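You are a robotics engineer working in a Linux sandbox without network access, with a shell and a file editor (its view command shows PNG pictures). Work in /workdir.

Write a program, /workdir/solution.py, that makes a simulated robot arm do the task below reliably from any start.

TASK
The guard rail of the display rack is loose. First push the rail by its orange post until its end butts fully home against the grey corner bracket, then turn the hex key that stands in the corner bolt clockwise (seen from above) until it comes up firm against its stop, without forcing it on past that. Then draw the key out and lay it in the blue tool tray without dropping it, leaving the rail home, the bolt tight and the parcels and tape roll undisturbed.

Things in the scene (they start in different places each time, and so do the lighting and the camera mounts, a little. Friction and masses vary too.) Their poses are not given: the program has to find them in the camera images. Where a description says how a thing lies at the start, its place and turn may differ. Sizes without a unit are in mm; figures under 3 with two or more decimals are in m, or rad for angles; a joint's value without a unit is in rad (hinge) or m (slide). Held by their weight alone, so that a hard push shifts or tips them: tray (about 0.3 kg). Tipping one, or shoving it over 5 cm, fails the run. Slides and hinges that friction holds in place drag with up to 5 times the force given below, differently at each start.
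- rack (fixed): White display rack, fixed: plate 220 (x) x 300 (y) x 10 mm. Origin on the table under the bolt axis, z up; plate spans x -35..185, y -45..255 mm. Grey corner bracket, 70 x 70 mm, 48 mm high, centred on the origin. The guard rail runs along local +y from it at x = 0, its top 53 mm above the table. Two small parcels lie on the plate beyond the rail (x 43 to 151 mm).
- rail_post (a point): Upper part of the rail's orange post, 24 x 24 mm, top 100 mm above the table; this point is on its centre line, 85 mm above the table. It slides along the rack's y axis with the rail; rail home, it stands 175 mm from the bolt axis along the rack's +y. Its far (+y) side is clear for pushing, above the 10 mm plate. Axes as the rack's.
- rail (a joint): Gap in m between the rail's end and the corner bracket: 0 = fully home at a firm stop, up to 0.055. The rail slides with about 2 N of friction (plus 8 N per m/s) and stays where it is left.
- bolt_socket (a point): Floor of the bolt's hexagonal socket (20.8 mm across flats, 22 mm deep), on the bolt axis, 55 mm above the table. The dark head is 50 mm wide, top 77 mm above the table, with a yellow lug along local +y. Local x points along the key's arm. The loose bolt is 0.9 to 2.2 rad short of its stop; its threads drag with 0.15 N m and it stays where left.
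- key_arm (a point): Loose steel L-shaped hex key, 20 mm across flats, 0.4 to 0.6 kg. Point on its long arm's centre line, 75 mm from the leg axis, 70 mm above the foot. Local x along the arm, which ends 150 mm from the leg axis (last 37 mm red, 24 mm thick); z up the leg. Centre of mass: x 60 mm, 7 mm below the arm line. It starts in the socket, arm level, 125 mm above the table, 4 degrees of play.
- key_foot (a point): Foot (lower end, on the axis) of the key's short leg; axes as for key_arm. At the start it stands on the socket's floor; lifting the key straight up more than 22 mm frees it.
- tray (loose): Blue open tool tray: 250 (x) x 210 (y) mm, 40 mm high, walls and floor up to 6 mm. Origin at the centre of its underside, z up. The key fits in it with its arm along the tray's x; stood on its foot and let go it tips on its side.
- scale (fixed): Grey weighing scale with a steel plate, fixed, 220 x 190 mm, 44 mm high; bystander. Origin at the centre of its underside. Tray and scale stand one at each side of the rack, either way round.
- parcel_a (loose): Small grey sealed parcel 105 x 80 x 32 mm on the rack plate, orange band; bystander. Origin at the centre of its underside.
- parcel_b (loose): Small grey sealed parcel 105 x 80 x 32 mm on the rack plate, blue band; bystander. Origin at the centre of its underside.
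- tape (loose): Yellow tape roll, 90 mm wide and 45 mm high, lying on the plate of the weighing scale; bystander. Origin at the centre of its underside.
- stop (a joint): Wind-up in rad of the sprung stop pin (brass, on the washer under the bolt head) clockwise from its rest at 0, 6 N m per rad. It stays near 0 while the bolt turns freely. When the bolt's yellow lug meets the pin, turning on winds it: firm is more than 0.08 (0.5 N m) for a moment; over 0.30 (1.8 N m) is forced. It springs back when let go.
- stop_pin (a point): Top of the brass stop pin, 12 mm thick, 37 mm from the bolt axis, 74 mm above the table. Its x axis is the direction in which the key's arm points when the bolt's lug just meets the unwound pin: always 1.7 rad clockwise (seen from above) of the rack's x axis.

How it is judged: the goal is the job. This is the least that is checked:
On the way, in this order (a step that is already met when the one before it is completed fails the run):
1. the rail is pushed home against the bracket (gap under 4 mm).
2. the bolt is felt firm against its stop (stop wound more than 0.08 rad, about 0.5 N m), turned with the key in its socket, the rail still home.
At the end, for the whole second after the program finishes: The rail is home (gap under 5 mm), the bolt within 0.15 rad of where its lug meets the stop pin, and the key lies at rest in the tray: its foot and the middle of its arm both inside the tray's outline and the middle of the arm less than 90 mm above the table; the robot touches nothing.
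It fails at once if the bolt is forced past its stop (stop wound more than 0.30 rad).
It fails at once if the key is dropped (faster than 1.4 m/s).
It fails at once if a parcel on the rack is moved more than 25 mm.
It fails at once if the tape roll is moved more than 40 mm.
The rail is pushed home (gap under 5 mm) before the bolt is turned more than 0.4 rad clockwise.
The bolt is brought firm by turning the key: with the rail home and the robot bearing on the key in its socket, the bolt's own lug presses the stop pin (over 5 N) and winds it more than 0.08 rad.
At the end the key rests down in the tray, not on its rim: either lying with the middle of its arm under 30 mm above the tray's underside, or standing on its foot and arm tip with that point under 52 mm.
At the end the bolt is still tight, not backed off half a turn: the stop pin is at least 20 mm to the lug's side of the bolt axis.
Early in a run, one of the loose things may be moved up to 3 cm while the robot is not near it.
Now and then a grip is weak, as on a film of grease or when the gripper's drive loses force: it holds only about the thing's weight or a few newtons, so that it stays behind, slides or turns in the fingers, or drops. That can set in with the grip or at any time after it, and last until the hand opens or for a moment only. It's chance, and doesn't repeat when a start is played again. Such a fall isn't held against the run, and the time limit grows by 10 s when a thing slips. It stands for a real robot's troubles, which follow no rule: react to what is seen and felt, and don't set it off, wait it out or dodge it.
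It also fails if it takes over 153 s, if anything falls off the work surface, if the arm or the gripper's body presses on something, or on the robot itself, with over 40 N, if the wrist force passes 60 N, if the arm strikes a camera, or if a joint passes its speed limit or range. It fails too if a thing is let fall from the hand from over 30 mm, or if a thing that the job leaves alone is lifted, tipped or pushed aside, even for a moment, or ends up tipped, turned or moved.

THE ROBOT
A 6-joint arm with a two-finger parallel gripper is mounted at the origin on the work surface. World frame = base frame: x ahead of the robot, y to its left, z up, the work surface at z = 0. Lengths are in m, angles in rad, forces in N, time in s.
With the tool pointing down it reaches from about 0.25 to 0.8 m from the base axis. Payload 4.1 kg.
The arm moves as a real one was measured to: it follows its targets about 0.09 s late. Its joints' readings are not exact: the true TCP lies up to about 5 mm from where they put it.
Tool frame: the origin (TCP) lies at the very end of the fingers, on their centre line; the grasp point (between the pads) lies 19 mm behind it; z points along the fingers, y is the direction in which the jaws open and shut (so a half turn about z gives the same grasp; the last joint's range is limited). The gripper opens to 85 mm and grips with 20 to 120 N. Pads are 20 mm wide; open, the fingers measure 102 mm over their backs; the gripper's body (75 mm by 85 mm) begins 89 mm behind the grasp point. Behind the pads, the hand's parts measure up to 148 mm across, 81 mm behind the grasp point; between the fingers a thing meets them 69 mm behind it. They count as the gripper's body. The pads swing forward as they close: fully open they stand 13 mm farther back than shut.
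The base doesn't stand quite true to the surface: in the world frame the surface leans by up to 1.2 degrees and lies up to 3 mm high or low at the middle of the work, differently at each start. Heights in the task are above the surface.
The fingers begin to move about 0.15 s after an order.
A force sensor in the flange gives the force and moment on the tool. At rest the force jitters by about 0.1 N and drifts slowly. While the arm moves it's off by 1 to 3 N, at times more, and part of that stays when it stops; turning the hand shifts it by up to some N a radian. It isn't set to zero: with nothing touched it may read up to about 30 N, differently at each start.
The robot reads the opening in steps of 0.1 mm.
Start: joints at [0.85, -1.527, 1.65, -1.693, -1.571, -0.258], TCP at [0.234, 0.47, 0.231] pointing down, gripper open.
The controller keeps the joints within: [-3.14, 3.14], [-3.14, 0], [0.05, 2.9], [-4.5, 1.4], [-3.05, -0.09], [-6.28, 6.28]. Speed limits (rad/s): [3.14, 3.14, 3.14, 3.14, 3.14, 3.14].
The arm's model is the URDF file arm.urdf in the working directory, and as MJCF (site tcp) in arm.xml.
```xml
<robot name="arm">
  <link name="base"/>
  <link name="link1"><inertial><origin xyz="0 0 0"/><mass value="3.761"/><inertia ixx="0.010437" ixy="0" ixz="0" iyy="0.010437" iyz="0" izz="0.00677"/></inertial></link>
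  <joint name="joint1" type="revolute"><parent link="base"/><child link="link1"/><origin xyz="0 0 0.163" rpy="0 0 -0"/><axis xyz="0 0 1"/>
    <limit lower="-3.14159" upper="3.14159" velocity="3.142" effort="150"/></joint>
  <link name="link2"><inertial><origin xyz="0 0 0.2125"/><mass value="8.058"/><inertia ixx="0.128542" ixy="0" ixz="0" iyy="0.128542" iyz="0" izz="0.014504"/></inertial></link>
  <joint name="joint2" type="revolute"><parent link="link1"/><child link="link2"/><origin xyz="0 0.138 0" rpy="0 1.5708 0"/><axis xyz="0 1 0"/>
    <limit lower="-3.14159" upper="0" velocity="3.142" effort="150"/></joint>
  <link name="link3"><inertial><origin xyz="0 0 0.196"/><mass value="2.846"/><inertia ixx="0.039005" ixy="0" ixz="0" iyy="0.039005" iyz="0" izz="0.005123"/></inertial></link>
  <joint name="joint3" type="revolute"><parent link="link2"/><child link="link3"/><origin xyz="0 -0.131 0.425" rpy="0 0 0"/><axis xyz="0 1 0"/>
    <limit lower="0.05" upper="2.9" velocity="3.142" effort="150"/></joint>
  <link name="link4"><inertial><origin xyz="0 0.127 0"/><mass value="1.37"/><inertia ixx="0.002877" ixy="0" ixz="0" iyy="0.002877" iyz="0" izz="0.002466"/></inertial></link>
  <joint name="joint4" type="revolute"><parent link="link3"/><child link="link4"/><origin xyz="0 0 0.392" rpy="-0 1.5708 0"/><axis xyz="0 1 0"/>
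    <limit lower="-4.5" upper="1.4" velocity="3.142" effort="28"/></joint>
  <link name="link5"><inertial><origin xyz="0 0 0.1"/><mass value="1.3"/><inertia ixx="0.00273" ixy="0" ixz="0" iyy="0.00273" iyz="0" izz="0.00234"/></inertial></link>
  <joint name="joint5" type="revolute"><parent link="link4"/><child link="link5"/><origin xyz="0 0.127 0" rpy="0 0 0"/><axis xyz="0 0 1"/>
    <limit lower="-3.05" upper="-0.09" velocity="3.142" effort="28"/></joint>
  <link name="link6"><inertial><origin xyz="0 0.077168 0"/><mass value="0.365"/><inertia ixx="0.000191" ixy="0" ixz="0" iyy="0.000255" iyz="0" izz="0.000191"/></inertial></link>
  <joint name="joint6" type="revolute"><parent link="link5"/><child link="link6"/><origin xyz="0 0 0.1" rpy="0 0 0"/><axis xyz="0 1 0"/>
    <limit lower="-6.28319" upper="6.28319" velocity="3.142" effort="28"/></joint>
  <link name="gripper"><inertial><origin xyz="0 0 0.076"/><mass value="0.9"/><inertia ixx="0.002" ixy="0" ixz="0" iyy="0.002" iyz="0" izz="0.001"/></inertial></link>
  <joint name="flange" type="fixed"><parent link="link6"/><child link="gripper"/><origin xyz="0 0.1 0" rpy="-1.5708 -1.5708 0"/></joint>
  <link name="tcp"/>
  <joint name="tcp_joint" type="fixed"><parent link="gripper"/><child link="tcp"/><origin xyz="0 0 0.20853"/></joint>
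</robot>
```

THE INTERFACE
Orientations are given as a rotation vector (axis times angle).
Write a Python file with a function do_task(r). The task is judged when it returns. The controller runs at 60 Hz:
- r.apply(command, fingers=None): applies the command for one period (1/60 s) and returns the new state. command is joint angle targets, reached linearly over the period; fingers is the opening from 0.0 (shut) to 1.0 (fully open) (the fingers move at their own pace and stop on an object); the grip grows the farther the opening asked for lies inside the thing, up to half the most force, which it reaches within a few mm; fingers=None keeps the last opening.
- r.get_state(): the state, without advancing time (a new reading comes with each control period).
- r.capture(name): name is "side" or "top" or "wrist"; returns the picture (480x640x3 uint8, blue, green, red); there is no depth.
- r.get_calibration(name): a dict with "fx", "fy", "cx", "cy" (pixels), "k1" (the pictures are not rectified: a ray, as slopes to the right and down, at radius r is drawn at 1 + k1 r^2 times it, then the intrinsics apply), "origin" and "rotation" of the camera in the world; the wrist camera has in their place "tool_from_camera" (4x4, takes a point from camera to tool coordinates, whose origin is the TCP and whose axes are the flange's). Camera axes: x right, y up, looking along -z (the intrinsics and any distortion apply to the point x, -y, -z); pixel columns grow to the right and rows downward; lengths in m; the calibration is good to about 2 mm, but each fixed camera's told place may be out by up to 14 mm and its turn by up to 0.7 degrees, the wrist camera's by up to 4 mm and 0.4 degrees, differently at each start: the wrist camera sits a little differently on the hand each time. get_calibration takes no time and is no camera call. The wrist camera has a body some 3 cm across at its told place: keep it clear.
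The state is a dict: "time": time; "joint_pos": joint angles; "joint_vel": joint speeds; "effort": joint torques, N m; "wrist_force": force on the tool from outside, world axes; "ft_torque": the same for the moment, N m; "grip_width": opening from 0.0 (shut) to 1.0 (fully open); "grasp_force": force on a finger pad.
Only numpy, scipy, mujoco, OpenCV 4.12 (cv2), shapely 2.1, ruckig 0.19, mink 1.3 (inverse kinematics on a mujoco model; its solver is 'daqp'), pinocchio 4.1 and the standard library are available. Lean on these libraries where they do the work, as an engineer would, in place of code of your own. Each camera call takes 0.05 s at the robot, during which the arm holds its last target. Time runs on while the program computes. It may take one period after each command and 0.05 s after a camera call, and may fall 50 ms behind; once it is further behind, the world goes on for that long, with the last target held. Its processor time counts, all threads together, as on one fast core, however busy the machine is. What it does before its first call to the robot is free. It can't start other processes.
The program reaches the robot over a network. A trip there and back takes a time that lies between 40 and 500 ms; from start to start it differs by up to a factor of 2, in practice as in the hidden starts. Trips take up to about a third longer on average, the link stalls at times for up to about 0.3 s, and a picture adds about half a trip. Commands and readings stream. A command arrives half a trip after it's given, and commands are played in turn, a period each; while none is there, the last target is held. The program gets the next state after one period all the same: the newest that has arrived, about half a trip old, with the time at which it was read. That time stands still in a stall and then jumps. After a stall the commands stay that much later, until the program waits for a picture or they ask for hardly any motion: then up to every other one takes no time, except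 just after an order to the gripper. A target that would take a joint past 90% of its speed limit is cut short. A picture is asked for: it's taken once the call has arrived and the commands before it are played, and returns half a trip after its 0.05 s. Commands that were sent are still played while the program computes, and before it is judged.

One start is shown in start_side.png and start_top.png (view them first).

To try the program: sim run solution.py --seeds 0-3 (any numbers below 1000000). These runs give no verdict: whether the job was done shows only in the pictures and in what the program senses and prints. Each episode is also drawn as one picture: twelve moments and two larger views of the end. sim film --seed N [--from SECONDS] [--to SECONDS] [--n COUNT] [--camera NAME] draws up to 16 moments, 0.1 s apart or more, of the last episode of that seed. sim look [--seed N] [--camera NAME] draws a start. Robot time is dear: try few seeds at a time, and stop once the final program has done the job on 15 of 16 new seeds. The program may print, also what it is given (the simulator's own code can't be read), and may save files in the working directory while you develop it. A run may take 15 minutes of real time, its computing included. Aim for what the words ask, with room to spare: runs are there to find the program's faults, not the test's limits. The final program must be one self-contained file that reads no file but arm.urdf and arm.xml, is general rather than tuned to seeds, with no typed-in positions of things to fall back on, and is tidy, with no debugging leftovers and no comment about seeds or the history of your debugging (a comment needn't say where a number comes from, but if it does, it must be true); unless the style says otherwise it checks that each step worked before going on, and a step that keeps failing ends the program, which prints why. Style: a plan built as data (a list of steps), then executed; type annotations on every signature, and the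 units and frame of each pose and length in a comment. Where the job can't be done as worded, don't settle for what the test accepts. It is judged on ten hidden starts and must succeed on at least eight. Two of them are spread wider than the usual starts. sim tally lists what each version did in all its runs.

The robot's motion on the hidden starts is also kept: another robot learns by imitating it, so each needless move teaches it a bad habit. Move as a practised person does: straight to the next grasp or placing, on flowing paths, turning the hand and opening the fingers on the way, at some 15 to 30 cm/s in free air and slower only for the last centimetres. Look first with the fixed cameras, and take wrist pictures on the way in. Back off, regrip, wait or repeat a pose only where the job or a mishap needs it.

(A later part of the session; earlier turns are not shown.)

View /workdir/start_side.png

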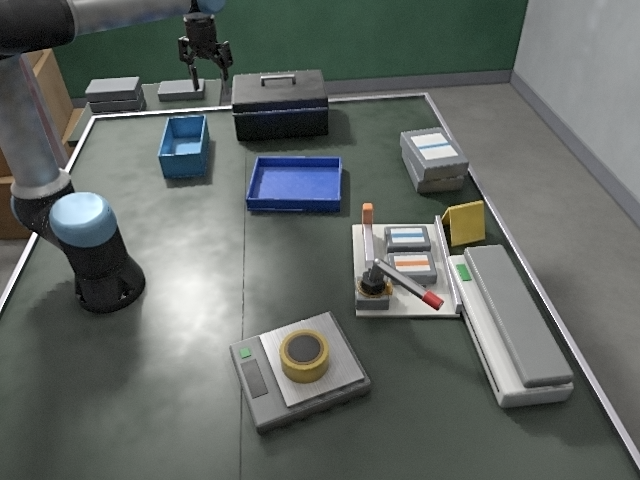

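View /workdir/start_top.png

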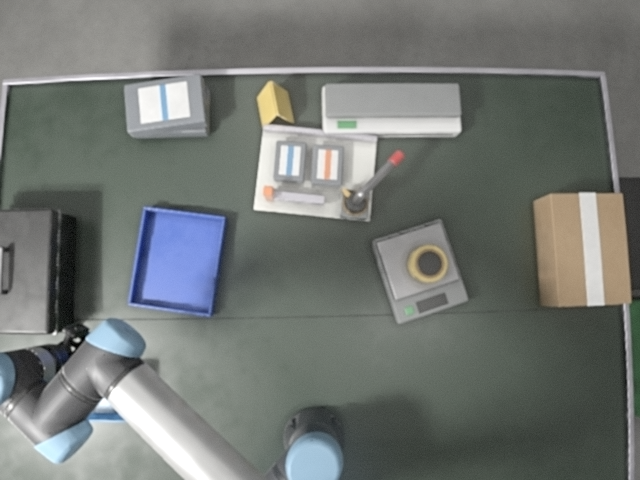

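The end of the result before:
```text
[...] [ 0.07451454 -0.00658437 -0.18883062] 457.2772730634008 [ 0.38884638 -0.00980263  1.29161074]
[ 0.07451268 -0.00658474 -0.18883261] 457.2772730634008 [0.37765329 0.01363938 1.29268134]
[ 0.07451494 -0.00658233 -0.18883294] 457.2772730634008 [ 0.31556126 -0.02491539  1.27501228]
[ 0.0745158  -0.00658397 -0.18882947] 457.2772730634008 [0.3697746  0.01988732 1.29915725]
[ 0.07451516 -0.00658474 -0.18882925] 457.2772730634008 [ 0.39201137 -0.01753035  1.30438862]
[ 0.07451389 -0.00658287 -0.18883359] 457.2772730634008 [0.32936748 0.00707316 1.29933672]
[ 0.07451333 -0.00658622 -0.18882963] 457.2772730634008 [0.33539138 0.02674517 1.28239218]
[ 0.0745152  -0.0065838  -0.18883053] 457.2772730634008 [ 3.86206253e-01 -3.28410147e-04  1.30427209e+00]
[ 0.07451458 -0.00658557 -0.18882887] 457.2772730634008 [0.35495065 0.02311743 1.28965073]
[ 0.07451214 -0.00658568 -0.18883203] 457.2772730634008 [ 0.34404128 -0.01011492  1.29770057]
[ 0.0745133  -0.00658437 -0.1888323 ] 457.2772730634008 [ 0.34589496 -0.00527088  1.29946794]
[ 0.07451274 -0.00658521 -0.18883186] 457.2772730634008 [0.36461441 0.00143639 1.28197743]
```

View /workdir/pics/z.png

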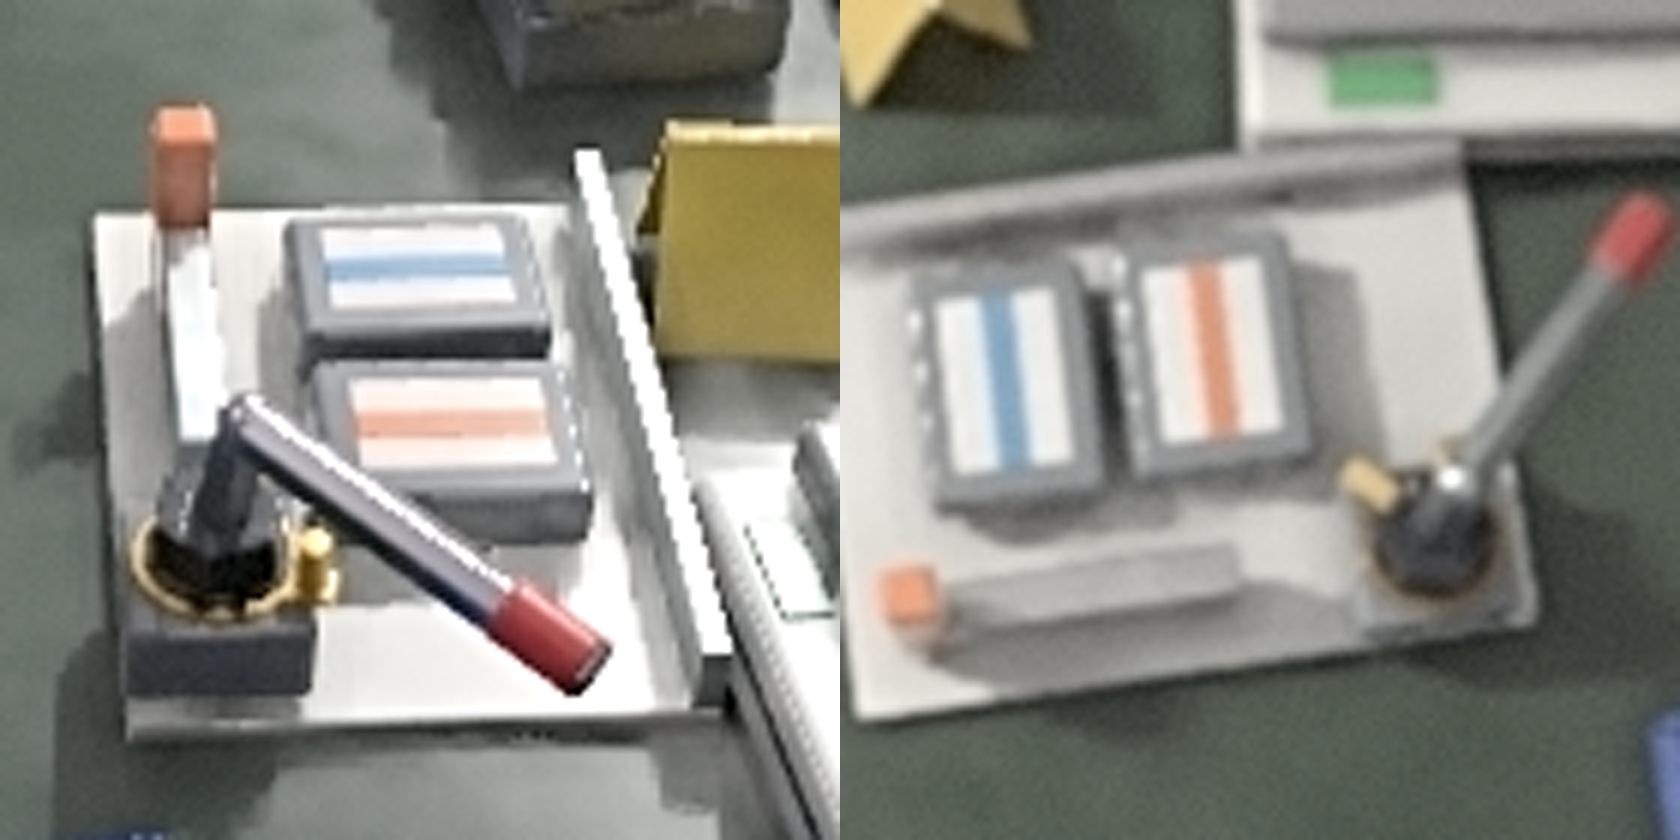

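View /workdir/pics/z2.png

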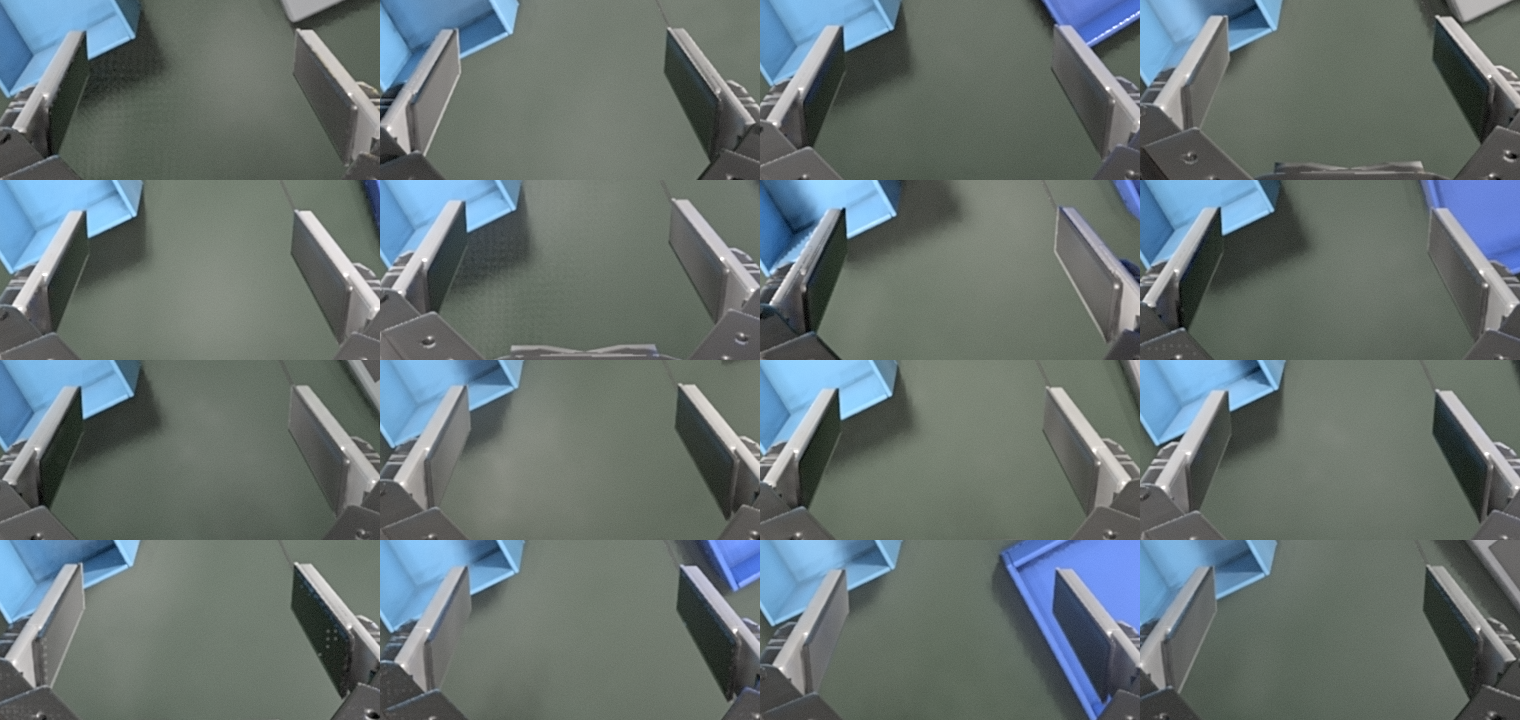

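```bash
cd /workdir; cat > lib0.py <<'E'
import numpy as np, cv2, mujoco, pickle, time
from scipy.spatial.transform import Rotation as Rot, Slerp
M=mujoco.MjModel.from_xml_path('arm.xml');Dd=mujoco.MjData(M)
def fk(q):
    Dd.qpos[:]=q;mujoco.mj_kinematics(M,Dd);mujoco.mj_comPos(M,Dd)
    T=np.eye(4);T[:3,:3]=Dd.site_xmat[0].reshape(3,3);T[:3,3]=Dd.site_xpos[0];return T
def ik(T,q):
    q=q.copy();J=np.zeros((6,6))
    for i in range(20):
        C=fk(q);e=np.r_[T[:3,3]-C[:3,3],Rot.from_matrix(T[:3,:3]@C[:3,:3].T).as_rotvec()]
        if abs(e).max()<1e-6:break
        mujoco.mj_jacSite(M,Dd,J[:3],J[3:],0);q+=np.linalg.solve(J,e)
    return q
def pose(p,yaw,roll=0,pitch=0):
    T=np.eye(4);T[:3,:3]=Rot.from_euler('ZYX',[yaw,pitch,np.pi+roll]).as_matrix();T[:3,3]=p;return T
class Cam:
    def __init__(s,c,T=None):
        s.c=c;s.T=np.eye(4)
        if T is None: s.T[:3,:3]=Rot.from_rotvec(c['rotation']).as_matrix();s.T[:3,3]=c['origin']
        else: s.T=T@c['tool_from_camera']
    def proj(s,P):
        p=(np.asarray(P)-s.T[:3,3])@s.T[:3,:3];x=p[...,0]/-p[...,2];y=p[...,1]/p[...,2];c=s.c;k=1+c['k1']*(x*x+y*y)
        return np.stack([c['cx']+c['fx']*x*k,c['cy']+c['fy']*y*k],-1)
    def ray(s,uv):
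        c=s.c;d=(np.asarray(uv,float)-[c['cx'],c['cy']])/c['fx'];u=d.copy()
        for i in range(10):u=d/(1+c['k1']*(u*u).sum(-1,keepdims=True))
        return np.stack([u[...,0],-u[...,1],-np.ones(u.shape[:-1])],-1)@s.T[:3,:3].T
    def back(s,uv,z):
        d=s.ray(uv);return s.T[:3,3]+d*((z-s.T[2,3])/d[...,2])[...,None]
def blobs(m,amin):
    n,l,st,c=cv2.connectedComponentsWithStats(m.astype(np.uint8));return [(c[i],st[i,4],l==i) for i in range(1,n) if st[i,4]>=amin]
def coarse(img,cam,v=False):
    h=cv2.cvtColor(img,cv2.COLOR_BGR2HSV).astype(int);H,S,V=h[...,0],h[...,1],h[...,2]
    red=blobs(((H<4)|(H>170))&(S>95)&(V>90),25);org=blobs((H>=5)&(H<=15)&(S>90)&(V>130),25)
    if v: print([(np.round(c),a,np.median(h[m],0)) for c,a,m in red],'|',[(np.round(c),a,np.median(h[m],0)) for c,a,m in org if a<500])
    g=cv2.GaussianBlur(V.astype(np.float32),(0,0),1);best=(-1e9,)
    th=np.arange(0,6.28,.03);ph=np.arange(0,6.28,.4);ring=np.c_[np.cos(ph),np.sin(ph),0*ph]
    def samp(P):
        uv=cam.proj(P).astype(np.float32);return cv2.remap(g,uv[...,0],uv[...,1],1)
    for c,a,_ in red:
        t=cam.back(c,.13);B=t-.1315*np.c_[np.cos(th),np.sin(th),0*th];B[:,2]=.07
        sc=np.median(samp(B[:,None]+.042*ring),1)-1.5*np.median(samp(B[:,None]+.019*ring),1)
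        for c2,a2,m in org:
            if a2>250:continue
            ys,xs=np.nonzero(m);e=np.linalg.eigvalsh(np.cov(xs,ys))
            if e[1]>4*e[0]:continue
            p=cam.back(c2,.095);d=np.linalg.norm((p-B)[:,:2],axis=1);s2=np.where((d>.165)&(d<.245),sc,-1e9);i=s2.argmax()
            if s2[i]>best[0]:best=(s2[i],B[i],th[i],p,d[i])
    s,B,a,p,d=best;yaw=np.arctan2(*(p-B)[1::-1])-np.pi/2
    return B,yaw,(a+np.pi)%(2*np.pi)-np.pi,d-.175,s
class Arm:
    def __init__(s,r): s.r=r;s.s=r.get_state();s.q=s.s['joint_pos'].copy();s.T=fk(s.q);s.log=[];s.f=1.
    def step(s,T,f=None):
        if f is not None:s.f=f
        s.q=ik(T,s.q);s.T=T;s.s=s.r.apply(s.q,s.f);s.log.append(dict(s.s,T=T,f=s.f))
    def hold(s,t,f=None):
        for i in range(int(t*60)):s.step(s.T,f)
    def go(s,T,t,f=None):
        A=s.T;sl=Slerp([0,1],Rot.from_matrix([A[:3,:3],T[:3,:3]]));n=int(t*60)
        for i in range(1,n+1):
            u=i/n;u=u**3*(10-15*u+6*u*u);X=np.eye(4);X[:3,:3]=sl(min(u,1)).as_matrix();X[:3,3]=A[:3,3]+u*(T[:3,3]-A[:3,3]);s.step(X,f)
    def shot(s):
        s.hold(.2);im=s.r.capture('wrist');s.hold(.05);return im,s.s['joint_pos'].copy(),s.s['grip_width']
E
cat > t.py <<'E'
from lib0 import *
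np.set_printoptions(precision=3,suppress=True)
for i in range(18):
    d=pickle.load(open(f'data/s{i}.pkl','rb'));print(i,coarse(d['top'],Cam(d['ctop']),i<8))
E
python t.py
```

```text
[(array([376., 154.]), np.int32(75), array([  1., 124., 193.]))] | [(array([335., 172.]), np.int32(82), array([ 11., 103., 213.])), (array([269., 192.]), np.int32(58), array([ 11. , 105.5, 230.5]))]
0 (array([ 0.579, -0.121,  0.07 ]), np.float64(-0.20499161426326928), np.float64(-0.28318530717958623), np.float64(0.052944312081914496), np.float32(29.874481))
[] | [(array([226., 217.]), np.int32(38), array([ 10. ,  97.5, 248. ]))]
Traceback (most recent call last):
  File "/workdir/t.py", line 4, in <module>
    d=pickle.load(open(f'data/s{i}.pkl','rb'));print(i,coarse(d['top'],Cam(d['ctop']),i<8))
                                                       ~~~~~~^^^^^^^^^^^^^^^^^^^^^^^^^^^^^
  File "/workdir/lib0.py", line 49, in coarse
    s,B,a,p,d=best;yaw=np.arctan2(*(p-B)[1::-1])-np.pi/2
    ^^^^^^^^^
ValueError: not enough values to unpack (expected 5, got 1)
```

```bash
cd /workdir; sed -i 's/(S>95)&(V>90),25)/(S*V>55*255),20)/; s/(H<4)|(H>170)/(H<5)|(H>168)/; s/(H<=15)&(S>90)&(V>130),25)/(H<=16)\&(S*V>60*255),20)/' lib0.py; python t.py | sed 's/np.float..//g;s/np.int32//g;s/array//g'
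```

```text
[(([376., 154.]), (97), ([  1., 118., 196.]))] | [(([335., 172.]), (134), ([ 11.,  96., 214.])), (([269., 192.]), (89), ([ 11.,  97., 227.]))]
0 (([ 0.579, -0.119,  0.07 ]), (-0.2001824341967695), (-0.28318530717958623), (0.0522996778163507), (29.779175))
[(([300., 142.]), (107), ([  1.,  89., 230.]))] | [(([273., 173.]), (109), ([ 11.,  80., 241.])), (([226., 216.]), (70), ([ 10.,  93., 242.]))]
1 (([0.596, 0.036, 0.07 ]), (0.20347277258296148), (0.08999999999999986), (0.028785798339080376), (32.41864))
[(([337., 168.]), (98), ([  1., 110., 211.]))] | [(([316., 191.]), (147), ([ 10.,  89., 225.])), (([265., 226.]), (72), ([ 10. ,  95.5, 235. ]))]
2 (([ 0.525, -0.072,  0.07 ]), (0.06825385270374085), (0.27), (0.03371172903733147), (17.396484))
[(([382., 164.]), (116), ([  1. , 121.5, 191.5]))] | [(([312., 168.]), (140), ([  9. ,  91.5, 226. ])), (([258., 197.]), (68), ([  9. ,  95. , 236.5]))]
3 (([ 0.577, -0.07 ,  0.07 ]), (-0.09672139175860672), (-0.8531853071795865), (0.026914689438653328), (35.607414))
[(([430., 202.]), (101), ([  1., 117., 181.]))] | [(([372., 209.]), (126), ([ 10.,  94., 214.])), (([310., 232.]), (67), ([ 10.,  96., 225.]))]
4 (([ 0.491, -0.212,  0.07 ]), (-0.16953705028508503), (-0.5831853071795869), (0.04683690706766094), (30.88366))
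[(([350., 152.]), (107), ([  1., 111., 216.]))] | [(([334., 170.]), (131), ([  9.,  92., 222.])), (([272., 192.]), (86), ([  9. ,  97. , 235.5]))]
5 (([ 0.579, -0.095,  0.07 ]), (-0.16749201784102663), (0.20999999999999996), (0.04439296458643574), (26.425964))
[(([319., 200.]), (77), ([  1., 112., 164.]))] | [(([292., 220.]), (112), ([ 11.,  95., 193.])), (([226., 253.]), (50), ([ 10. ,  95.5, 194.5]))]
6 (([ 0.463, -0.027,  0.07 ]), (-0.021552221641539138), (0.06000000000000005), (0.05711710937398512), (17.141006))
[(([362., 181.]), (126), ([  1. , 119.5, 193. ]))] | [(([296., 200.]), (155), ([ 11.,  94., 230.])), (([548., 228.]), (113), ([ 15.,  81., 190.])), (([238., 240.]), (82), ([ 11. ,  96. , 241.5]))]
7 (([ 0.525, -0.061,  0.07 ]), (0.1367581520337271), (-0.5231853071795864), (0.055397611094864685), (24.54966))
8 (([ 0.537, -0.044,  0.07 ]), (-0.09036095233358798), (0.18000000000000016), (0.038533107406120176), (34.912262))
9 (([ 0.6 , -0.11,  0.07]), (0.1309259769564335), (-0.6431853071795857), (0.048397224584989185), (30.238525))
10 (([ 0.587, -0.124,  0.07 ]), (-0.15094607418864592), (-0.3731853071795861), (0.04363715411345509), (6.6668243))
11 (([ 0.49 , -0.101,  0.07 ]), (-0.1759074045191069), (0.27), (0.026940461323839954), (17.741638))
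12 (([ 0.507, -0.125,  0.07 ]), (-0.12044501648205119), (0.27), (0.03522522841089723), (14.612427))
13 (([0.798, 0.096, 0.07 ]), (1.2918937670156523), (-2.1431853071795866), (0.012119006467980892), (26.997086))
14 (([ 0.583, -0.098,  0.07 ]), (0.18802452681767257), (0.029999999999999805), (0.04973838209884368), (31.342865))
15 (([ 0.573, -0.067,  0.07 ]), (-0.18997933361854424), (-0.3731853071795861), (0.046973857942050695), (12.785233))
16 (([ 0.453, -0.069,  0.07 ]), (-0.055958279089842744), (-0.793185307179586), (0.04940902642543282), (59.667732))
17 (([ 0.568, -0.116,  0.07 ]), (-0.04068696544321049), (0.1499999999999999), (0.0323162000840827), (25.193695))
```

```bash
cd /workdir; cat > mk.sh <<'E'
#!/bin/bash
cat lib0.py $1 > _$1
E
chmod +x mk.sh; cat > e1.py <<'E'
def do_task(r):
    a=Arm(r);top=r.capture('top');ct=r.get_calibration('top');B,yaw,ka,gap,_=coarse(top,Cam(ct))
    R=Rot.from_euler('z',yaw);B[2]=0;P=lambda *p:B+R.apply(p);sh=[]
    a.go(pose(P(0.0,.27,.21),yaw,-.2),2.2);sh.append(a.shot())
    k=np.array([np.cos(ka),np.sin(ka),0])
    a.go(pose(B+.06*k+[0,0,.19],ka),2);sh.append(a.shot())
    n=np.array([-k[1],k[0],0])
    a.go(pose(B+.06*k+[0,0,.2]+.045*n,ka,-.52),1.5);sh.append(a.shot())
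    a.go(pose(B+.0*k+[0,0,.17],ka,0),1.5,.5);sh.append(a.shot())
    pickle.dump(dict(sh=sh,c=r.get_calibration('wrist'),log=a.log,co=(B,yaw,ka,gap)),open(f'data/e1_{int(B[0]*1000)}.pkl','wb'))
    cv2.imwrite(f'pics/e1_{int(B[0]*1000)}.png',np.vstack([np.hstack([sh[0][0],sh[1][0]]),np.hstack([sh[2][0],sh[3][0]])]))
E
./mk.sh e1.py; sim run _e1.py --seeds 0-1; ls pics
```

```text
seed 0: ran (12.57 s)
  peaks (forces smoothed over 0.04 s; joint_speed as a share of its limit): {'wrist_N': 1.58, 'joint_speed': 0.21}
seed 1: ran (13.87 s)
  peaks (forces smoothed over 0.04 s; joint_speed as a share of its limit): {'wrist_N': 1.41, 'joint_speed': 0.21}
seed 0 drawn, picture: /workdir/pics/film_20_0.png
seed 1 drawn, picture: /workdir/pics/film_20_1.png
2 run
e1_578.png
e1_595.png
film_20_0.png
film_20_1.png
look_1.png
look_2.png
m_side0.png
m_side1.png
m_top0.png
m_top1.png
z.png
z2.png
```

View /workdir/pics/e1_578.png

View /workdir/pics/e1_595.png

View /workdir/pics/film_20_0.png

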